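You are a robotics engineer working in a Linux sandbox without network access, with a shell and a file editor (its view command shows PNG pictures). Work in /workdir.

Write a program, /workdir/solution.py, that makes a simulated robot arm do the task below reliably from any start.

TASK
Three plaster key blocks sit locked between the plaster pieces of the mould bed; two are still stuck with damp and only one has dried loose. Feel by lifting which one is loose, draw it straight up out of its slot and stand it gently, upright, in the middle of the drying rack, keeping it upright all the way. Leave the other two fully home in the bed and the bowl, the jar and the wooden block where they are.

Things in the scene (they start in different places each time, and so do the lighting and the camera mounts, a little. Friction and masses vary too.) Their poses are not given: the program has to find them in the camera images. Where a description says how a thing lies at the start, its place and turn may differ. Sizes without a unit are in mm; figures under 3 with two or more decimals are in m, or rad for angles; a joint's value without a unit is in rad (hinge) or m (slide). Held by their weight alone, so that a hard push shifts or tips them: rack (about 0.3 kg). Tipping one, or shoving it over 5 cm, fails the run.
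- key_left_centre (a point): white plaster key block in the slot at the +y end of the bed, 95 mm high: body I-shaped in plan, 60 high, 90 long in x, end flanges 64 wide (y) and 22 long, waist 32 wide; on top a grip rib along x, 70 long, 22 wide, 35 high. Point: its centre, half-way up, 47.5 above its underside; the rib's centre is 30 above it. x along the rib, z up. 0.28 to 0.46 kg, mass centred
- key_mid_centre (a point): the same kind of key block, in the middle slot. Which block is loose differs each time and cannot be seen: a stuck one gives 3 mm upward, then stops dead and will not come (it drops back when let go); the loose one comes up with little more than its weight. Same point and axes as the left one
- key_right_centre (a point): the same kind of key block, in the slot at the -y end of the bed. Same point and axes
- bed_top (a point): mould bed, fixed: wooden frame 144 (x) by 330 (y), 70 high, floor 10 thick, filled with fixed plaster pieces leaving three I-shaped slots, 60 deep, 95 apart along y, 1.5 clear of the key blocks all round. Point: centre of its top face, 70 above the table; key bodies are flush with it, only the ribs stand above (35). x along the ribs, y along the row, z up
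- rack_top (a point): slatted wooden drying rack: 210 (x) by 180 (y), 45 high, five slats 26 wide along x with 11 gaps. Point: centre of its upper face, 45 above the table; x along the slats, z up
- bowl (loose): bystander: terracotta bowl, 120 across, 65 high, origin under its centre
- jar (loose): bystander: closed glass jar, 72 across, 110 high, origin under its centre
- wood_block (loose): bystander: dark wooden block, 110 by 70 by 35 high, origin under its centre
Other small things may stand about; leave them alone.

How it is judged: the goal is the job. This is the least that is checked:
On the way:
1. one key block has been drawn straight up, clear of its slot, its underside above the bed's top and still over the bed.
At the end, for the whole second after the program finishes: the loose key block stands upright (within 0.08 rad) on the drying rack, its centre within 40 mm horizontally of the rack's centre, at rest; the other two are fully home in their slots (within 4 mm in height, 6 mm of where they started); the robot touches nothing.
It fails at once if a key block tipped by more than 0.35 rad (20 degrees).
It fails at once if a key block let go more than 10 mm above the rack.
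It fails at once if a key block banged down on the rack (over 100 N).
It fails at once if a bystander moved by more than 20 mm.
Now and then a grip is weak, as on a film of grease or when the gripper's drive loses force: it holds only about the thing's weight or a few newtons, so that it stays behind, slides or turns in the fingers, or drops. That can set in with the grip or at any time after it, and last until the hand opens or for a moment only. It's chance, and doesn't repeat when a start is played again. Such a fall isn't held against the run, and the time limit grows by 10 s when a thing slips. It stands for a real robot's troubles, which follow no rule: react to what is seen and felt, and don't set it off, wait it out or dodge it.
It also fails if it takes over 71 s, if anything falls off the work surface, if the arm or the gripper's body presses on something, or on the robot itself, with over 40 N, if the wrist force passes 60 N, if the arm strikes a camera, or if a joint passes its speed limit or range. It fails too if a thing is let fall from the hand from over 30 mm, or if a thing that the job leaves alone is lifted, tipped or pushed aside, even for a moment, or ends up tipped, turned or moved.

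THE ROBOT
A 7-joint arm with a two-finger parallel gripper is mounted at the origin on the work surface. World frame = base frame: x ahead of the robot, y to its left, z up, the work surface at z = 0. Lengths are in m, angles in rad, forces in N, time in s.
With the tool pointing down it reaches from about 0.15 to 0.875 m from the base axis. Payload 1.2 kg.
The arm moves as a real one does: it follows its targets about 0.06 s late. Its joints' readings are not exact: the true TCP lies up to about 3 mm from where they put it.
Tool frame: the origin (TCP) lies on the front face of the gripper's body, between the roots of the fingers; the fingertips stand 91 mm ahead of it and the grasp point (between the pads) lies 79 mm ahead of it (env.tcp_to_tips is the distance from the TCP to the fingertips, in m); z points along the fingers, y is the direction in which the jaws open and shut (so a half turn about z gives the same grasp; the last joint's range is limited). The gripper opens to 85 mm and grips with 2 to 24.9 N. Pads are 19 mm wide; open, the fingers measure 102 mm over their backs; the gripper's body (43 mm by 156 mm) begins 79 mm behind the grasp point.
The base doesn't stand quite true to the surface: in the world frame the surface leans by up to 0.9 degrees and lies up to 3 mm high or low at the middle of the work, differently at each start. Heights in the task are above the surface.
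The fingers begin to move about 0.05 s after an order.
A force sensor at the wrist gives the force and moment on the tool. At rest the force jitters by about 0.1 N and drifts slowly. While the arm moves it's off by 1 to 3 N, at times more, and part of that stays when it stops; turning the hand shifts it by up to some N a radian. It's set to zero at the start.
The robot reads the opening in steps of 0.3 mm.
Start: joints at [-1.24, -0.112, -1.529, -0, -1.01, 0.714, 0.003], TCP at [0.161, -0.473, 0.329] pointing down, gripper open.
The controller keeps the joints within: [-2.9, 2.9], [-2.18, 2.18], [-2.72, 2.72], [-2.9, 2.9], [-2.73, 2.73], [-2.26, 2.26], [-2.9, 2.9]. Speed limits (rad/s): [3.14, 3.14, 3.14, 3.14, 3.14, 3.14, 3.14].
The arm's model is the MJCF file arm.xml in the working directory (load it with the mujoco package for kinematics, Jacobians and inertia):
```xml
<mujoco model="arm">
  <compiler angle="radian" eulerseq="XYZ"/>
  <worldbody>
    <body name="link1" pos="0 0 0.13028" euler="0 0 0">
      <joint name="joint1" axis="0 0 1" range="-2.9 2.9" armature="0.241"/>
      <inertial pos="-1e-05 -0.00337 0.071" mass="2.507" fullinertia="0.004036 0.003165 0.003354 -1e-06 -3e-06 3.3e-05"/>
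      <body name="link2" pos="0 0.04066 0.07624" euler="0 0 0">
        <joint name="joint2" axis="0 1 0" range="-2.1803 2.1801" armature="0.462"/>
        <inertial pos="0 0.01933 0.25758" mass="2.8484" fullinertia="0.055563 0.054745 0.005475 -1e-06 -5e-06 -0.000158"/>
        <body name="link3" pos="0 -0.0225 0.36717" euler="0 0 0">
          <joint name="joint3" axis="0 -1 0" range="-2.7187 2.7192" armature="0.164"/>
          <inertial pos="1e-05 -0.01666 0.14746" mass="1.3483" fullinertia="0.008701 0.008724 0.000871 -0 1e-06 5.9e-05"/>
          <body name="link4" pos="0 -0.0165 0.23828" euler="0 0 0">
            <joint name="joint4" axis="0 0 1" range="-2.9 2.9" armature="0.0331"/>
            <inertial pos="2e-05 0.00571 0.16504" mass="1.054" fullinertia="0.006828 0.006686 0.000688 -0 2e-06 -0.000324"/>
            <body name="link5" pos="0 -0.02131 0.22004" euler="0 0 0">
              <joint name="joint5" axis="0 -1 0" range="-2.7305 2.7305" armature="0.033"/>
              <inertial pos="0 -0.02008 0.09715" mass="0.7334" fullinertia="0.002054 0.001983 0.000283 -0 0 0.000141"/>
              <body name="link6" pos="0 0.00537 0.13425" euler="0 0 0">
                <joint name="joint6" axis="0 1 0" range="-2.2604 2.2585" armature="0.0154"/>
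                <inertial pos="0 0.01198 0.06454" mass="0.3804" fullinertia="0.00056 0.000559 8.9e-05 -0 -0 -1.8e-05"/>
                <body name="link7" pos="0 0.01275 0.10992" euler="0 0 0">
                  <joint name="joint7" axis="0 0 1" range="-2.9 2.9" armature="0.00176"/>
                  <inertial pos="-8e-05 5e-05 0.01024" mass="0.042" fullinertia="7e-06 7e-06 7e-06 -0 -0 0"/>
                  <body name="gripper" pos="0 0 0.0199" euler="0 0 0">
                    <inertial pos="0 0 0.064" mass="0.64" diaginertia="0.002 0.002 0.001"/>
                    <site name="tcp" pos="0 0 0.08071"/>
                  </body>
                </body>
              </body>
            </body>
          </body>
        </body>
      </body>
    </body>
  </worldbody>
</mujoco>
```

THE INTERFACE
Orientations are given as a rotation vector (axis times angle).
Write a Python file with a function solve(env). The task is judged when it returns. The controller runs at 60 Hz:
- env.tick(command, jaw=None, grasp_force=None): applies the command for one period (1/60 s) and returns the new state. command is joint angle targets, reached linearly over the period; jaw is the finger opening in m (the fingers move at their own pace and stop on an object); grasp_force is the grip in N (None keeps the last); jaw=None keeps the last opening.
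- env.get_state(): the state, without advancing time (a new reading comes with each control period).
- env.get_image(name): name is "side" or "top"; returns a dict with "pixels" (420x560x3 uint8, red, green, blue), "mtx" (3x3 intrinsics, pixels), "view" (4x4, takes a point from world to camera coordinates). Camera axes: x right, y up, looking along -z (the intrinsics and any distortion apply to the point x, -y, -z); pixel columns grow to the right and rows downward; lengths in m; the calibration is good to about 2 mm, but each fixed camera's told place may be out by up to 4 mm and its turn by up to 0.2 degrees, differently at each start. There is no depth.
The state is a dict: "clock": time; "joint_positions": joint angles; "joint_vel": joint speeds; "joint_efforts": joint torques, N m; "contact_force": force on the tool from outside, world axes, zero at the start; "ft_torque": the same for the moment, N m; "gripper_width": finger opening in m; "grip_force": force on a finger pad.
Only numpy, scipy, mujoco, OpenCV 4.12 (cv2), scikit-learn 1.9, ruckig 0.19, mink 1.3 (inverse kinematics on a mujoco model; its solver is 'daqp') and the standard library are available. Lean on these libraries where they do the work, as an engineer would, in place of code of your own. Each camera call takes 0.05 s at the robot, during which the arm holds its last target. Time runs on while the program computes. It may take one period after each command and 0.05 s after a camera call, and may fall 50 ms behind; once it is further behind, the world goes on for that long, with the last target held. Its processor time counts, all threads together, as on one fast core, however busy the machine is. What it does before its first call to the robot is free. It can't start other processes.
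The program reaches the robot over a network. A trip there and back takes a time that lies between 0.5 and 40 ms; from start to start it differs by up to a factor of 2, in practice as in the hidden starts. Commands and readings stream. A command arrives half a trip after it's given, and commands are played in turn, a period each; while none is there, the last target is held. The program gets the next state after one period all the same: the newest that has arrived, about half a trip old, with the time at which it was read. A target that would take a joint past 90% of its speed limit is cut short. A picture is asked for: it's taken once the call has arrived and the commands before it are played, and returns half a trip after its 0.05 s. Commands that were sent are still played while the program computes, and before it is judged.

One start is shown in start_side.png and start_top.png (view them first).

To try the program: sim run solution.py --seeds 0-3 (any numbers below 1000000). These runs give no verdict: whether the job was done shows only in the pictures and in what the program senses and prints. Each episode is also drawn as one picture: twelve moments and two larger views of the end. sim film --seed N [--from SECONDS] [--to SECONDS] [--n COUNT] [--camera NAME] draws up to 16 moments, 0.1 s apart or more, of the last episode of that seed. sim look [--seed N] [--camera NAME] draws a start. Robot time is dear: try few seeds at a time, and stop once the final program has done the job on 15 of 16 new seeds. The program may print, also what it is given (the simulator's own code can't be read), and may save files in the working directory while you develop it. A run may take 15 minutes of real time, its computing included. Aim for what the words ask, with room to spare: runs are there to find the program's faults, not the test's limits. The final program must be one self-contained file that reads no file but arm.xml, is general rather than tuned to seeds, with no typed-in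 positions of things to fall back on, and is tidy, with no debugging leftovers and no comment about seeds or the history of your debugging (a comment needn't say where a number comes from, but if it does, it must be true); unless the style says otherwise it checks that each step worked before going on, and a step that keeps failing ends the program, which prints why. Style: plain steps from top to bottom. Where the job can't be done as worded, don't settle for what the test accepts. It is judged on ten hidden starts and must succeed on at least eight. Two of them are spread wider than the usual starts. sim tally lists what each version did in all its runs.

View /workdir/start_side.png

View /workdir/start_top.png

```bash
cd /workdir; ls -la; sim --help; sim run --help; sim look --help; nproc; python -c "import matplotlib; print('mpl')"
```

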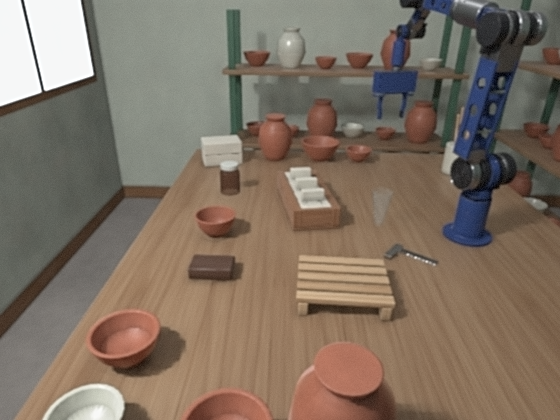

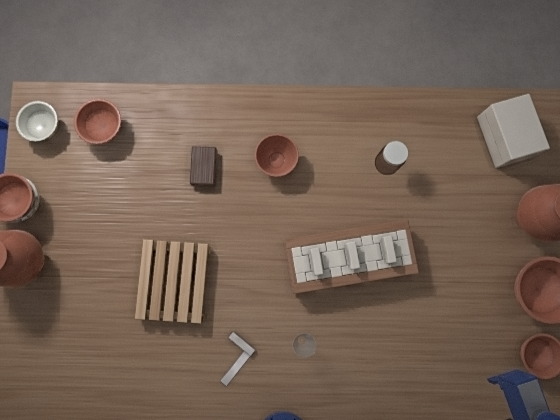

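```text
total 612
drwxr-xr-x  3 agent agent   4096 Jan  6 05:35 .
drwxr-xr-x 23 root  root    4096 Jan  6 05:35 ..
-rw-r--r--  1 agent agent   2393 Jan  1  1970 arm.xml
drwxr-xr-x  2 agent agent   4096 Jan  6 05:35 pics
-rw-r--r--  1 agent agent 323407 Jan  1  1970 start_side.png
-rw-r--r--  1 agent agent 283302 Jan  1  1970 start_top.png
usage: sim [-h] {run,look,film,tally} ...

positional arguments:
  {run,look,film,tally}

options:
  -h, --help            show this help message and exit
usage: sim run [-h] [--seeds SEEDS] [--film] program

positional arguments:
  program

options:
  -h, --help     show this help message and exit
  --seeds SEEDS
  --film
usage: sim look [-h] [--seed SEED] [--camera CAMERA]

options:
  -h, --help       show this help message and exit
  --seed SEED
  --camera CAMERA
4
Traceback (most recent call last):
  File "<string>", line 1, in <module>
    import matplotlib; print('mpl')
    ^^^^^^^^^^^^^^^^^
ModuleNotFoundError: No module named 'matplotlib'
```

```bash
cd /workdir; ls pics; for s in 0 1 2 3 4 5 6 7; do sim look --seed $s; done; ls pics; sim tally; sim film --help
```

```text
picture: /workdir/pics/look_1.png
picture: /workdir/pics/look_2.png
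picture: /workdir/pics/look_3.png
picture: /workdir/pics/look_4.png
picture: /workdir/pics/look_5.png
picture: /workdir/pics/look_6.png
picture: /workdir/pics/look_7.png
picture: /workdir/pics/look_8.png
look_1.png
look_2.png
look_3.png
look_4.png
look_5.png
look_6.png
look_7.png
look_8.png
no runs yet
usage: sim film [-h] [--seed SEED] [--from START] [--to STOP] [--n N]
                [--camera CAMERA]

options:
  -h, --help       show this help message and exit
  --seed SEED
  --from START
  --to STOP
  --n N
  --camera CAMERA
```

```bash
cd /workdir; python -c "
import cv2,numpy as np
I=[cv2.imread(f'pics/look_{i}.png') for i in range(1,9)]
print(I[0].shape)
cv2.imwrite('m.png',np.vstack([np.hstack(I[i:i+2]) for i in range(0,8,2)]))"
```

View /workdir/m.png

```text
(420, 560, 3)
```

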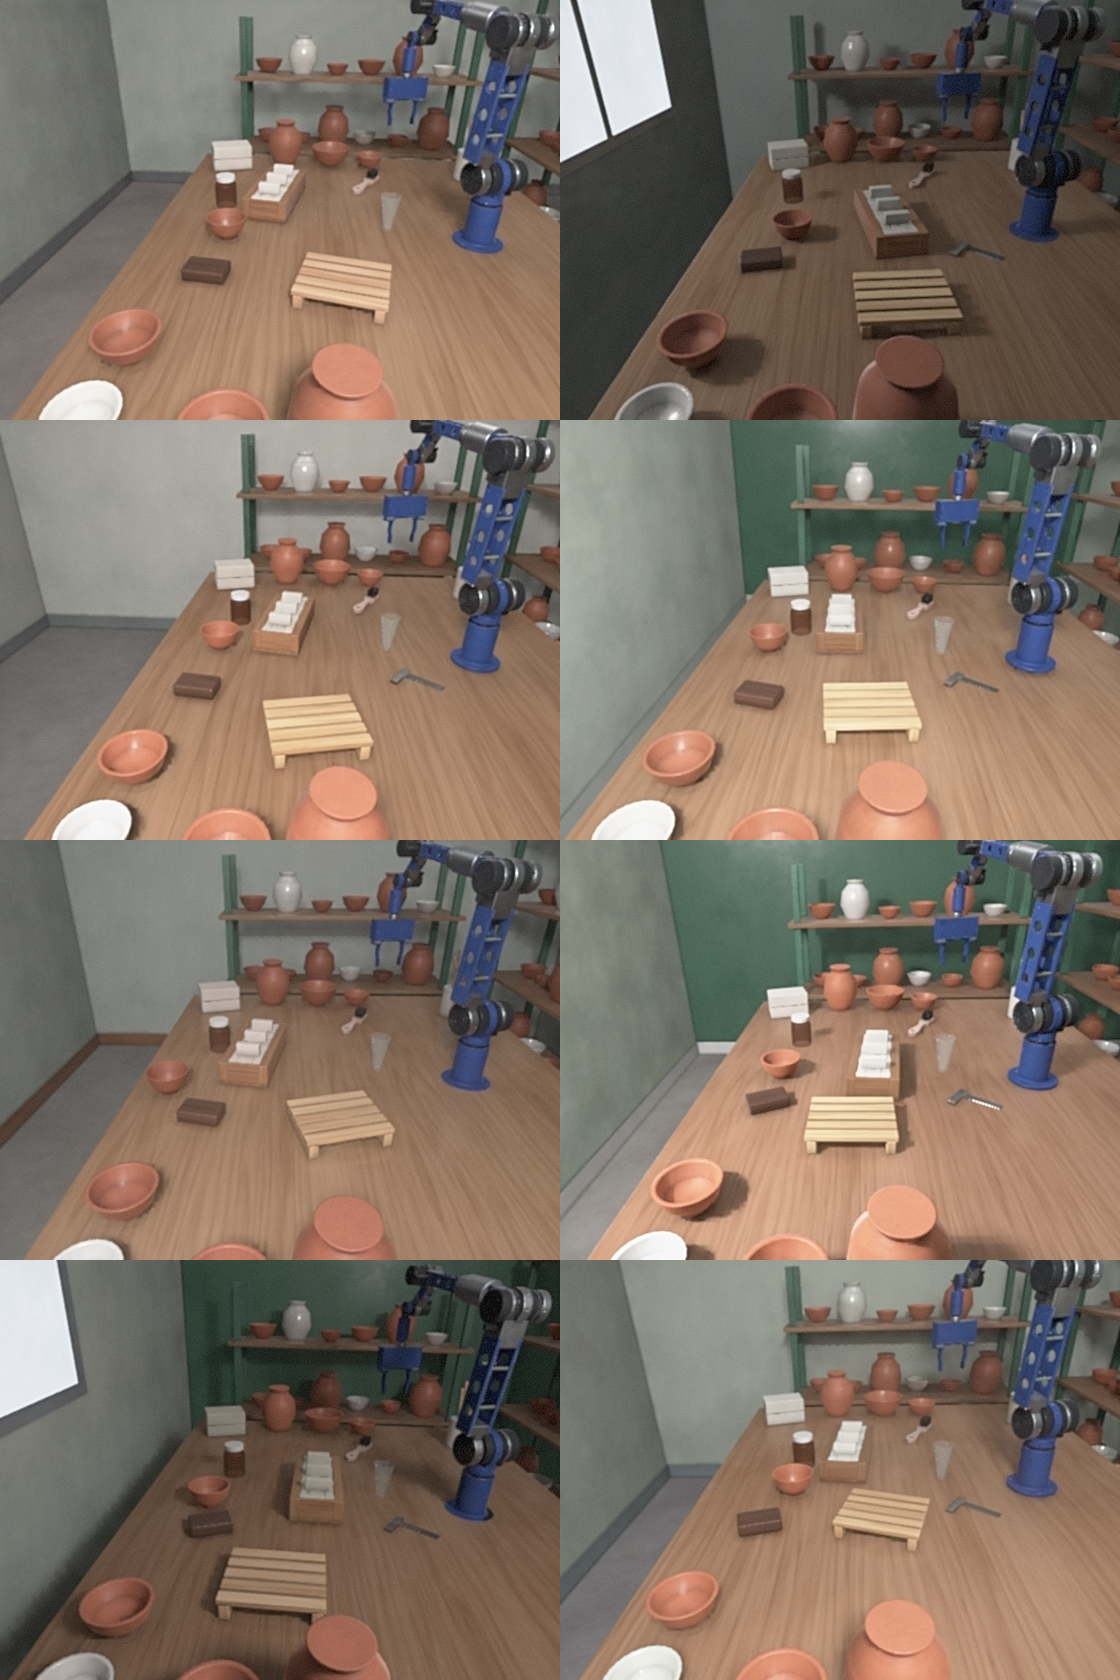

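```bash
cd /workdir; mkdir -p data; cat > cap.py <<'E'
import numpy as np, pickle, os, time
def solve(env):
    d={n:[env.get_image(n) for _ in range(3)] for n in ("top","side")}
    s=env.get_state(); print(s, env.tcp_to_tips)
    print({k:v for k,v in d["top"][0].items() if k!="pixels"}); print({k:v for k,v in d["side"][0].items() if k!="pixels"})
    pickle.dump(d,open("/workdir/data/c_%d.pkl"%int(abs(d["top"][0]["view"][0][3])*1e7),"wb"))
E
sim run cap.py --seeds 0-7 | head -90; ls data; sim tally
```

```text
seed 0: ran (1.64 s)
  peaks (forces smoothed over 0.04 s; joint_speed as a share of its limit): {'wrist_N': 0.1, 'joint_speed': 0.0}
  printed:
    {'clock': 0.3417, 'joint_positions': array([-1.23696289e+00, -1.07846659e-01, -1.53383476e+00, -3.72253604e-05,
           -1.01581484e+00,  7.11275876e-01,  3.41804917e-03]), 'joint_vel': array([-6.49395370e-05,  2.56746624e-03, -5.91338325e-04, -1.80293625e-04,
            1.02130321e-03, -1.46707302e-03, -9.58100275e-04]), 'joint_efforts': array([ -0.04507378, -12.7808951 ,  15.24483448,  -0.56922614,
             1.26702206,   0.04177149,  -0.03026013]), 'contact_force': array([-0.12123535, -0.01100969,  0.10627999]), 'ft_torque': array([-0.00342238,  0.00029358,  0.00494151]), 'grip_force': 0.0, 'gripper_width': 0.08463899999999999} 0.0907
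    {'mtx': array([[486.44086571,   0.        , 276.39531264],
           [  0.        , 486.44086571, 220.29689354],
           [  0.        ,   0.        ,   1.        ]]), 'view': array([[-0.00590378, -0.99996054, -0.00663749,  0.00188138],
           [ 0.99007424, -0.00677723,  0.14038184, -0.58441158],
           [-0.14042128, -0.00574282,  0.99007519, -1.25162854],
           [ 0.        ,  0.        ,  0.        ,  1.        ]])}
    {'mtx': array([[415.16660662,   0.        , 279.76933929],
           [  0.        , 415.16660662, 211.64781769],
           [  0.        ,   0.        ,   1.        ]]), 'view': array([[-0.99826461, -0.05639592,  0.01694872,  0.58058398],
           [ 0.03951011, -0.42801747,  0.90290642, -0.08828051],
           [-0.04366589,  0.90200917,  0.4295029 , -1.22739845],
           [ 0.        ,  0.        ,  0.        ,  1.        ]])}
seed 1: ran (1.64 s)
  peaks (forces smoothed over 0.04 s; joint_speed as a share of its limit): {'wrist_N': 0.24, 'joint_speed': 0.01}
  printed:
    {'clock': 0.3417, 'joint_positions': array([-1.24285771, -0.10784248, -1.53378468,  0.00283988, -1.01568594,
            0.71121364,  0.00353605]), 'joint_vel': array([-0.0002774 ,  0.00098347,  0.00166819, -0.00097055, -0.00307491,
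            0.00297578, -0.00146754]), 'joint_efforts': array([ 1.96874077e-01, -1.29025128e+01,  1.52265808e+01, -2.28816208e-01,
            1.26658196e+00,  3.33188292e-02, -1.01955461e-02]), 'contact_force': array([0.10225101, 0.14293117, 0.06384427]), 'ft_torque': array([ 0.01711037, -0.00571037,  0.00405709]), 'grip_force': 0.0, 'gripper_width': 0.08463899999999999} 0.0907
    {'mtx': array([[486.44086571,   0.        , 276.39531264],
           [  0.        , 486.44086571, 220.29689354],
           [  0.        ,   0.        ,   1.        ]]), 'view': array([[-2.00751769e-02, -9.99796973e-01, -1.73202672e-03,
             2.31236709e-02],
           [ 9.90486544e-01, -2.01240594e-02,  1.36130186e-01,
            -5.82945153e-01],
           [-1.36137403e-01,  1.01728840e-03,  9.90689443e-01,
            -1.27585810e+00],
           [ 0.00000000e+00,  0.00000000e+00,  0.00000000e+00,
             1.00000000e+00]])}
    {'mtx': array([[415.16660662,   0.        , 279.76933929],
           [  0.        , 415.16660662, 211.64781769],
           [  0.        ,   0.        ,   1.        ]]), 'view': array([[-0.9993531 , -0.03500258, -0.00825862,  0.58014368],
           [ 0.00760099, -0.43002122,  0.90278679, -0.0622026 ],
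           [-0.03515125,  0.90214   ,  0.43000909, -1.25091409],
           [ 0.        ,  0.        ,  0.        ,  1.        ]])}
seed 2: ran (1.66 s)
  peaks (forces smoothed over 0.04 s; joint_speed as a share of its limit): {'wrist_N': 0.1, 'joint_speed': 0.0}
  printed:
    {'clock': 0.3583, 'joint_positions': array([-1.23693809, -0.10791229, -1.52940713,  0.00292473, -1.01575273,
            0.71127256,  0.00350025]), 'joint_vel': array([-0.00113284,  0.00152961, -0.00054585, -0.00168691,  0.00074349,
           -0.00043579,  0.00035034]), 'joint_efforts': array([-1.15900675e-01, -1.26814407e+01,  1.80699710e+01, -2.74077155e-01,
            1.34773493e+00, -1.42033455e-02,  2.08922038e-02]), 'contact_force': array([ 0.01797035, -0.1262752 , -0.02551012]), 'ft_torque': array([-0.00358685, -0.00399916,  0.00440116]), 'grip_force': 0.0, 'gripper_width': 0.08463899999999999} 0.0907
    {'mtx': array([[486.44086571,   0.        , 276.39531264],
           [  0.        , 486.44086571, 220.29689354],
           [  0.        ,   0.        ,   1.        ]]), 'view': array([[ 0.01476256, -0.99978166,  0.0147885 , -0.01017446],
           [ 0.98909122,  0.01676943,  0.14634666, -0.58619506],
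           [-0.1465627 ,  0.01246673,  0.98912282, -1.27133028],
           [ 0.        ,  0.        ,  0.        ,  1.        ]])}
    {'mtx': array([[415.16660662,   0.        , 279.76933929],
           [  0.        , 415.16660662, 211.64781769],
           [  0.        ,   0.        ,   1.        ]]), 'view': array([[-0.99791946, -0.06445279,  0.0016092 ,  0.59283896],
           [ 0.03031581, -0.44705784,  0.89399119, -0.08082884],
           [-0.05690082,  0.89217998,  0.44808166, -1.250504  ],
           [ 0.        ,  0.        ,  0.        ,  1.        ]])}
seed 3: ran (1.63 s)
  peaks (forces smoothed over 0.04 s; joint_speed as a share of its limit): {'wrist_N': 0.19, 'joint_speed': 0.0}
  printed:
    {'clock': 0.3333, 'joint_positions': array([-1.23687506e+00, -1.07927564e-01, -1.52945994e+00, -3.41855399e-05,
           -1.01567212e+00,  7.11230272e-01,  3.11075605e-03]), 'joint_vel': array([ 6.12180069e-04, -1.08989501e-03,  5.91767215e-05,  4.53539540e-04,
            3.39970071e-05,  1.85762724e-03, -3.61600394e-04]), 'joint_efforts': array([-2.51764708e-01, -1.28918891e+01,  1.80934867e+01, -4.75077642e-01,
            1.23010892e+00,  1.03538327e-03,  5.04823967e-04]), 'contact_force': array([-0.32452693, -0.02561414,  0.04412172]), 'ft_torque': array([-0.00694439,  0.02351591,  0.00049526]), 'grip_force': 0.0, 'gripper_width': 0.08463899999999999} 0.0907
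    {'mtx': array([[486.44086571,   0.        , 276.39531264],
           [  0.        , 486.44086571, 220.29689354],
           [  0.        ,   0.        ,   1.        ]]), 'view': array([[ 0.02333767, -0.99966449, -0.01123673,  0.01272229],
           [ 0.99098289,  0.02164868,  0.132228  , -0.56434451],
           [-0.13194038, -0.0142213 ,  0.99115563, -1.27730404],
           [ 0.        ,  0.        ,  0.        ,  1.        ]])}
    {'mtx': array([[415.16660662,   0.        , 279.76933929],
           [  0.        , 415.16660662, 211.64781769],
           [  0.        ,   0.        ,   1.        ]]), 'view': array([[-0.99850156, -0.05437711, -0.00614525,  0.56429696],
           [ 0.01637713, -0.40408339,  0.91457553, -0.08934483],
           [-0.05221516,  0.91310445,  0.40436844, -1.23956924],
           [ 0.        ,  0.        ,  0.        ,  1.        ]])}
seed 4: ran (1.63 s)
  peaks (forces smoothed over 0.04 s; joint_speed as a share of its limit): {'wrist_N': 0.27, 'joint_speed': 0.01}
  printed:
    {'clock': 0.3333, 'joint_positions': array([-1.24286533, -0.10784373, -1.5338312 ,  0.00277743, -1.01562405,
            0.71114852,  0.00317089]), 'joint_vel': array([-2.10220715e-05,  1.12554333e-03, -7.03262763e-04, -2.68884535e-04,
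           -3.53666553e-03,  1.20137756e-03,  8.81522532e-04]), 'joint_efforts': array([ 1.58030144e-01, -1.28954575e+01,  1.52763384e+01, -2.64587457e-01,
            1.29744797e+00,  3.23214595e-02,  6.68664913e-03]), 'contact_force': array([-0.0794279 , -0.06973256,  0.05037618]), 'ft_torque': array([ 0.00055298,  0.0090026 , -0.00107627]), 'grip_force': 0.0, 'gripper_width': 0.08463899999999999} 0.0907
    {'mtx': array([[486.44086571,   0.        , 276.39531264],
           [  0.        , 486.44086571, 220.29689354],
           [  0.        ,   0.        ,   1.        ]]), 'view': array([[ 0.01313795, -0.99986773, -0.00958728,  0.01002546],
c_100254.pkl
c_101744.pkl
c_105866.pkl
c_127222.pkl
c_18813.pkl
c_231236.pkl
c_65082.pkl
c_98069.pkl
version 1, cap.py: 7 runs, on seeds 0-6; peak wrist force 0 N, highest fall 0 mm, largest shift of a thing to be left alone 0 mm
The program as it stands hasn't run.
```

```bash
cd /workdir; python -c "
import cv2,numpy as np,glob,pickle,os
F=sorted(glob.glob('data/c_*.pkl'),key=os.path.getmtime)
D=[pickle.load(open(f,'rb')) for f in F]
I=[d['top'][0]['pixels'][...,::-1] for d in D]
cv2.imwrite('m.png',np.vstack([np.hstack(I[i:i+2]) for i in range(0,8,2)]))
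print([np.std(d['top'][0]['pixels'].astype(float)-d['top'][1]['pixels']) for d in D])
"
```

View /workdir/m.png

```text
[np.float64(2.1846982363930487), np.float64(2.1892668896685503), np.float64(2.2057406897759897), np.float64(2.316541448292478), np.float64(2.194741855330469), np.float64(2.1810615257053745), np.float64(2.1970429971635346), np.float64(2.187250136669636)]
```

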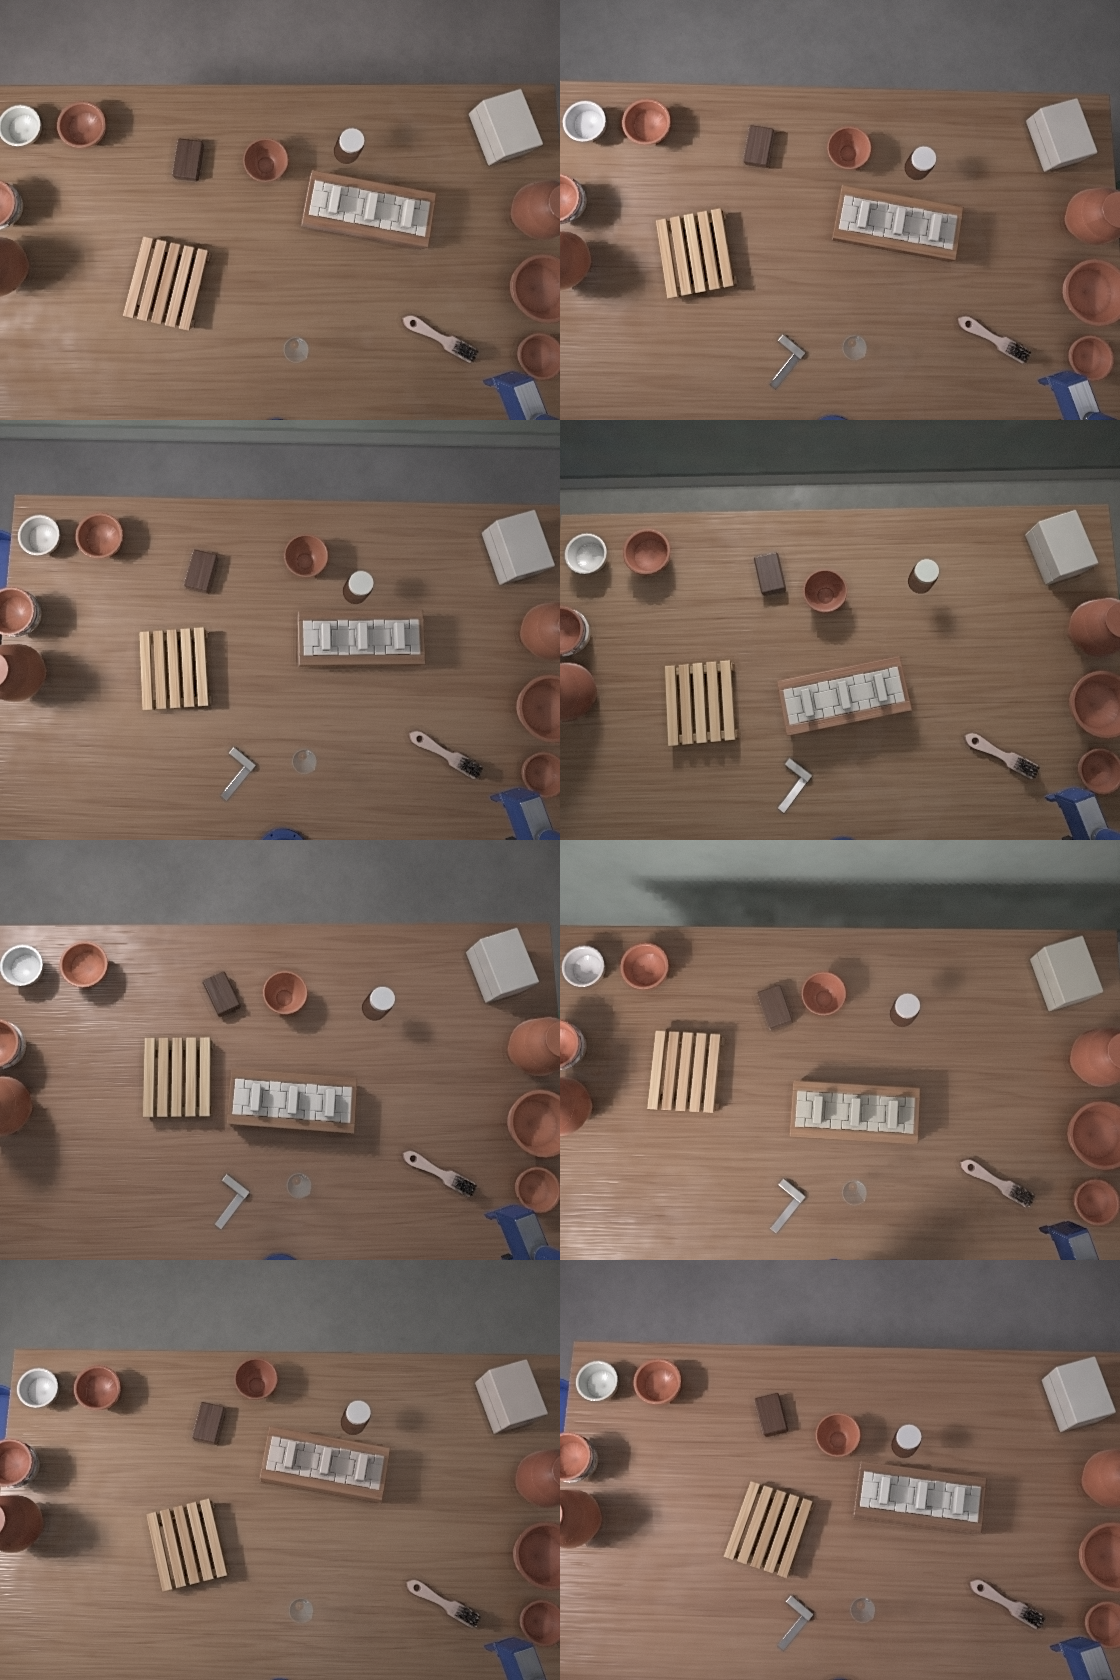

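```bash
cd /workdir; cat > v.py <<'E'
import cv2,numpy as np,glob,pickle,os
F=sorted(glob.glob('data/c_*.pkl'),key=os.path.getmtime)
D=[pickle.load(open(f,'rb')) for f in F]
def proj(c,P):
    p=P@c['view'][:3,:3].T+c['view'][:3,3]; p=p*[1,-1,-1]; p=p@c['mtx'].T; return p[...,:2]/p[...,2:]
def plan(c,z,x0,y0,h,w,r):
    X,Y=np.meshgrid(x0+np.arange(-h,h,r),y0+np.arange(-w,w,r),indexing='ij')
    uv=proj(c,np.stack([X,Y,0*X+z],-1)).astype(np.float32)
    return cv2.remap(c['pixels'],uv[...,0],uv[...,1],cv2.INTER_CUBIC),X,Y
if __name__=="__main__":
  out=[]
  for d in D:
    c=d['top'][0]
    im,X,Y=plan(c,.07,.5,0,.35,.55,.002)
    hsv=cv2.cvtColor(im,cv2.COLOR_RGB2HSV)
    m=(hsv[...,1]<50).astype(np.uint8)
    m=cv2.morphologyEx(m,cv2.MORPH_CLOSE,np.ones((3,3)))
    for k in cv2.findContours(m,cv2.RETR_EXTERNAL,cv2.CHAIN_APPROX_NONE)[0]:
        (u,v),s,a=cv2.minAreaRect(k)
        if 130<max(s)<170 and 40<min(s)<60:
            print(.15+v*.002,-.55+u*.002,np.array(s)*2,a); x,y=.15+v*.002,-.55+u*.002
    a=plan(c,.07,x,y,.12,.2,.0005)[0]
    s=d['side'][0]; u,v=proj(s,np.array([x,y,.06])).astype(int)
    b=cv2.resize(s['pixels'][v-45:v+45,u-60:u+60],(640,480),interpolation=cv2.INTER_CUBIC)
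    out.append(np.hstack([a,b]))
  cv2.imwrite('m.png',np.vstack([out[i] for i in (0,3,4)])[...,::-1])
E
python v.py
```

View /workdir/m.png

```text
0.611681640625 -0.2429507446289063 [306.37979126  93.21612549] 11.392136573791504
0.5813243408203125 -0.1630540161132813 [305.45333862  93.04982758] 9.462321281433105
0.5739606628417969 -0.19683276367187502 [ 94.64287567 307.10650635] 88.06941223144531
0.4352456970214844 -0.004070556640625056 [ 93.51167297 305.959198  ] 79.4608154296875
0.4654675598144531 -0.03695068359375009 [306.24557495  94.48472595] 5.290081024169922
0.45221719360351564 -0.05243884277343752 [306.03417969  92.18127441] 2.726310968399048
0.6339742736816406 -0.11064770507812505 [305.58703613  93.03826141] 9.865806579589844
0.5395 -0.19550000000000006 [306.55795288  95.19198608] 6.34019136428833
```

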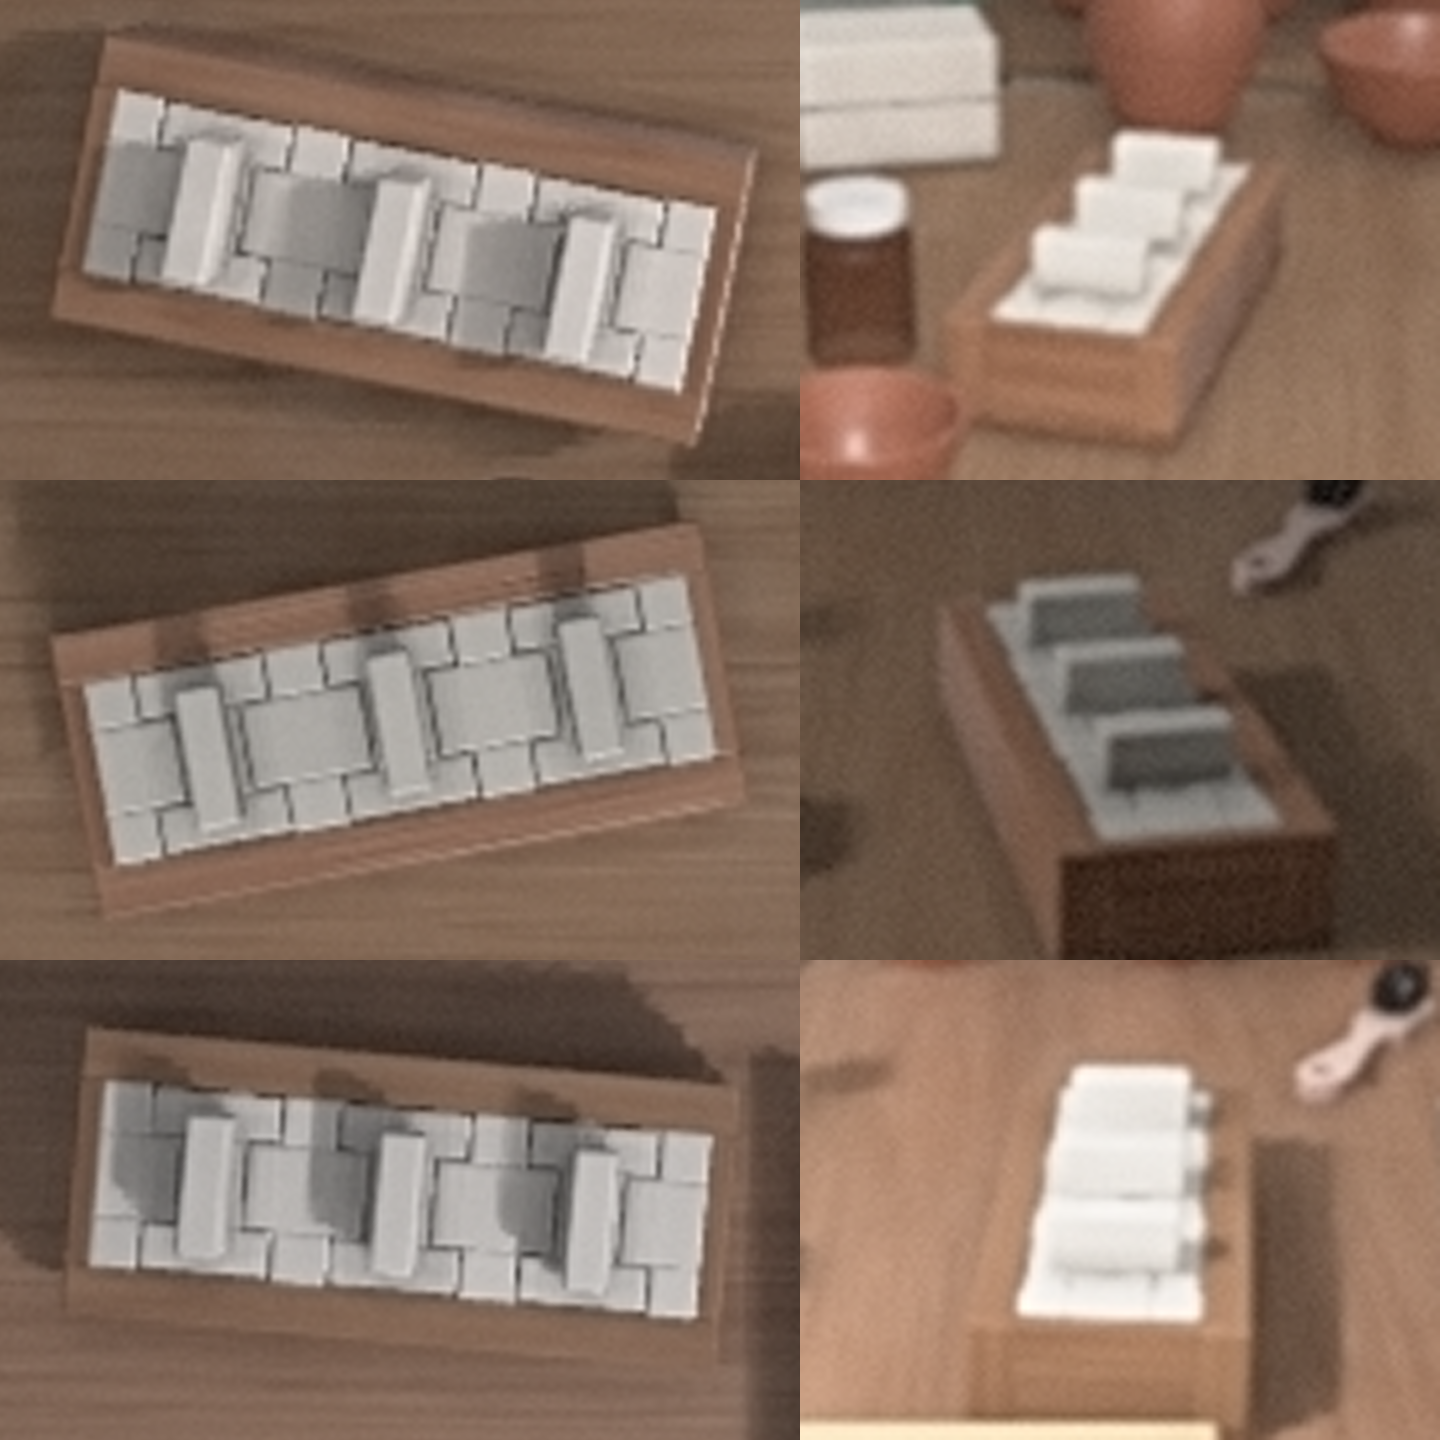

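```bash
cd /workdir; cat > p_vision.py <<'E'
"""Find the loose key block by feel, draw it out of the mould bed and stand it on the rack."""
from collections import deque
from itertools import product

import cv2
import mink
import mujoco
import numpy as np
from ruckig import InputParameter, Ruckig, Synchronization, Trajectory
from scipy.optimize import minimize

DT = 1 / 60
UP = np.array([0.0, 0.0, 1.0])

# Sizes, m. A box is (centre, size).
BED_HEIGHT = 0.070
RACK_HEIGHT = 0.045
SLOT_DEPTH = 0.060
RIB_HEIGHT = 0.035
RIB_WIDTH = 0.022
SLOTS = {"left": 0.095, "middle": 0.0, "right": -0.095}
PLASTER_FIELD = (0.092, 0.305)  # the white part of the bed's top, as measured in the pictures
BED_PLASTER = [((0, 0, 0), (*PLASTER_FIELD, 0))] + [  # origin: centre of the bed's top
    ((0, y, RIB_HEIGHT / 2), (0.070, RIB_WIDTH, RIB_HEIGHT)) for y in SLOTS.values()]
KEY = [  # origin: the foot of the rib, which is level with the bed's top when the key is home
    ((0, 0, RIB_HEIGHT / 2), (0.070, RIB_WIDTH, RIB_HEIGHT)),
    ((0, 0, -0.030), (0.090, 0.032, 0.060)),
    ((0.034, 0, -0.030), (0.022, 0.064, 0.060)),
    ((-0.034, 0, -0.030), (0.022, 0.064, 0.060))]


class StepFailed(Exception):
    """A step could not be done; the message says why."""


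def turn(yaw):
    c, s = np.cos(yaw), np.sin(yaw)
    return np.array([[c, -s, 0], [s, c, 0], [0, 0, 1]])


def nearest_half_turn(yaw, reference=0.0):
    return reference + (yaw - reference + np.pi / 2) % np.pi - np.pi / 2


# ---------------------------------------------------------------- seeing

class View:
    """One picture with its calibration."""

    def __init__(self, env, name):
        shot = env.get_image(name)
        self.matrix = np.asarray(shot["mtx"]) @ np.diag([1, -1, -1]) @ np.asarray(shot["view"])[:3]
        self.rgb = shot["pixels"].astype(np.float32)
        self.grey = self.rgb.mean(axis=2)
        saturation = cv2.cvtColor(cv2.GaussianBlur(self.rgb, (0, 0), 0.5), cv2.COLOR_RGB2HSV)[..., 1]
        self.white = np.clip((0.33 - saturation) / 0.23, 0, 1)  # 1 on plaster, lit or not; 0 on wood

    def project(self, points):
        p = points @ self.matrix[:, :3].T + self.matrix[:, 3]
        return p[..., :2] / p[..., 2:]


def search_plane(view, image, height, pattern, radius):
    """Best match of pattern(x, y) on a level plane within the arm's reach: position, yaw, score."""
    cell = 0.004
    x, y = np.meshgrid(np.arange(0.0, 1.0, cell), np.arange(-0.7, 0.7, cell), indexing="ij")
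    pixels = view.project(np.dstack([x, y, np.full_like(x, height)])).astype(np.float32)
    plan = cv2.remap(image, pixels, None, cv2.INTER_LINEAR, borderMode=cv2.BORDER_REPLICATE)
    n = int(radius / cell)
    u, v = np.mgrid[-n:n + 1, -n:n + 1] * cell
    matches = []
    for yaw in np.radians(np.arange(-90, 90, 3)):
        c, s = np.cos(yaw), np.sin(yaw)
        light, dark = pattern(c * u + s * v, c * v - s * u)
        kernel = (light / light.sum() - dark / dark.sum()).astype(np.float32)
        _, score, _, (j, i) = cv2.minMaxLoc(cv2.matchTemplate(plan, kernel, cv2.TM_CCORR))
        matches.append((np.array([x[i + n, 0], y[0, j + n], height]), yaw, score))
    return max(matches, key=lambda match: match[2])


def bed_pattern(x, y):
    plaster = (abs(x) < PLASTER_FIELD[0] / 2) & (abs(y) < PLASTER_FIELD[1] / 2)
    return plaster, (abs(x) < 0.072) & (abs(y) < 0.165) & ~plaster


def rack_pattern(x, y):
    top = (abs(x) < 0.105) & (abs(y) < 0.098)
    slats = top & (abs((y + 0.0185) % 0.037 - 0.0185) < 0.013)
    return slats, (abs(x) < 0.115) & (abs(y) < 0.098) & ~slats


def outline_match(view, boxes, position, yaw):
    """How much whiter the picture is just inside the boxes' outline than just outside: -1 to 1."""
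    zoom, margin = 4, 5
    signs = np.array(list(product((-0.5, 0.5), repeat=3)))
    corners = view.project(np.array([c + signs * s for c, s in boxes]) @ turn(yaw).T + position)
    low = np.floor(corners.min(axis=(0, 1))) - margin
    w, h = ((np.ceil(corners.max(axis=(0, 1))) + margin - low) * zoom).astype(int)
    white = cv2.warpAffine(view.white, np.c_[np.eye(2), -low] * zoom, (w, h))
    mask = np.zeros((h, w), np.uint8)
    for box in np.round((corners - low) * zoom * 16).astype(np.int32):
        cv2.fillConvexPoly(mask, cv2.convexHull(box), 255, cv2.LINE_AA, shift=4)
    edge = mask - cv2.GaussianBlur(mask.astype(np.float32), (0, 0), 1.5 * zoom)
    return float(2 * (edge * white).sum() / np.abs(edge).sum())


def fit_outline(views, boxes, position, yaw, free):
    """Refine those of (x, y, z, yaw) whose indices are in free: position, yaw, score."""
    start = np.append(position, yaw)
    steps = np.diag([0.005, 0.005, 0.005, 0.05])[free]

    def cost(change):
        pose = start + change @ steps
        return -np.mean([outline_match(view, boxes, pose[:3], pose[3]) for view in views])

    simplex = np.vstack([np.zeros(len(free)), np.eye(len(free))]) - 0.25
    best = minimize(cost, simplex[0], method="Nelder-Mead",
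                    options={"initial_simplex": simplex, "xatol": 0.04, "fatol": 0.01, "maxfev": 120})
    pose = start + best.x @ steps
    return pose[:3], pose[3], -best.fun

E
cat > t.py <<'E'
from p_vision import *
from v import D
import time
cv2.setNumThreads(1)
class E:
    def __init__(s,d): s.d=d;s.i=0
    def get_image(s,n): return s.d[n][s.i]
out=[]
for d in D:
  for i in range(2):
    e=E(d); e.i=i; t=time.process_time(); top,side=View(e,'top'),View(e,'side')
    p,y,s=search_plane(top,top.white,.07,bed_pattern,.18)
    p1,y1,s1=fit_outline([top],BED_PLASTER,p,y,[0,1,3])
    p2,y2,s2=fit_outline([side],BED_PLASTER,p1,y1,[0,2])
    r=search_plane(top,np.log(top.grey+5),.045,rack_pattern,.152)
    print(np.round([*p1,y1,s,s1],4),np.round((p2-p1)*1000,1),round(s2,2),np.round([*r[0],*r[1:]],3),round(time.process_time()-t,2))
  im=top.rgb.astype(np.uint8).copy()
  cv2.polylines(im,[top.project(np.array([[1,1,0],[1,-1,0],[-1,-1,0],[-1,1,0]])*[.105,.09,0]@turn(r[1]).T+r[0]).round().astype(np.int32)],True,(0,255,0))
  out.append(np.hstack([im[...,::-1]]+[np.dstack([v.white*255]*3).astype(np.uint8) for v in (top,side)]))
cv2.imwrite('m.png',np.vstack([out[i] for i in (0,3,4,5)]))
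E
python t.py
```

View /workdir/m.png

```text
[ 0.6122 -0.243   0.07   -0.1975  0.9355  0.6299] [-5.   0.  -2.6] 0.55 [ 0.424  0.288  0.045 -0.209  0.902] 0.23
[ 0.6122 -0.243   0.07   -0.1975  0.9355  0.6312] [-4.9  0.  -2.8] 0.55 [ 0.424  0.288  0.045 -0.209  0.901] 0.21
[ 0.5817 -0.163   0.07   -0.1635  0.9304  0.6251] [ 1.1  0.  -6.1] 0.53 [0.492 0.376 0.045 0.209 0.938] 0.21
[ 0.5816 -0.1631  0.07   -0.1629  0.9305  0.6253] [ 1.2  0.  -6.1] 0.53 [0.492 0.376 0.045 0.209 0.939] 0.2
[ 0.5741 -0.197   0.07    0.035   0.8743  0.5819] [-1.   0.  -1.1] 0.53 [0.484 0.3   0.045 0.105 0.865] 0.19
[ 0.574  -0.1968  0.07    0.0346  0.8739  0.5794] [-1.2  0.  -1.9] 0.52 [0.484 0.3   0.045 0.105 0.864] 0.18
[ 0.4353 -0.0042  0.07    0.1808  0.9071  0.5821] [4.3 0.  3.5] 0.53 [0.424 0.38  0.045 0.052 0.744] 0.21
[ 0.4353 -0.0042  0.07    0.1808  0.9068  0.581 ] [4.3 0.  3.5] 0.53 [0.424 0.38  0.045 0.052 0.748] 0.21
[ 0.4655 -0.037   0.07   -0.0877  0.8946  0.5927] [ 2.1  0.  -1.4] 0.57 [0.536 0.268 0.045 0.    0.788] 0.2
[ 0.4655 -0.037   0.07   -0.0877  0.8947  0.5934] [ 2.   0.  -1.5] 0.57 [0.536 0.268 0.045 0.    0.788] 0.19
[ 0.4524 -0.0519  0.07   -0.0473  0.9066  0.5247] [-0.3  0.   3.1] 0.48 [ 0.556  0.404  0.045 -0.052  0.733] 0.19
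[ 0.4526 -0.0523  0.07   -0.0478  0.9067  0.5267] [-0.4  0.   2.8] 0.48 [ 0.556  0.404  0.045 -0.052  0.732] 0.19
[ 0.6339 -0.1107  0.07   -0.1723  0.9052  0.5615] [ 4.6  0.  -2.5] 0.48 [0.412 0.256 0.045 0.262 0.8  ] 0.2
[ 0.6336 -0.111   0.07   -0.1691  0.9056  0.5612] [ 5.4  0.  -2.8] 0.49 [0.412 0.256 0.045 0.262 0.801] 0.21
[ 0.54   -0.1956  0.07   -0.1105  0.9174  0.6068] [ 3.7  0.  -1.1] 0.53 [ 0.444  0.2    0.045 -0.314  0.794] 0.19
[ 0.5397 -0.1955  0.07   -0.1105  0.9171  0.6061] [ 3.6  0.  -0.9] 0.53 [ 0.444  0.2    0.045 -0.314  0.797] 0.19
```

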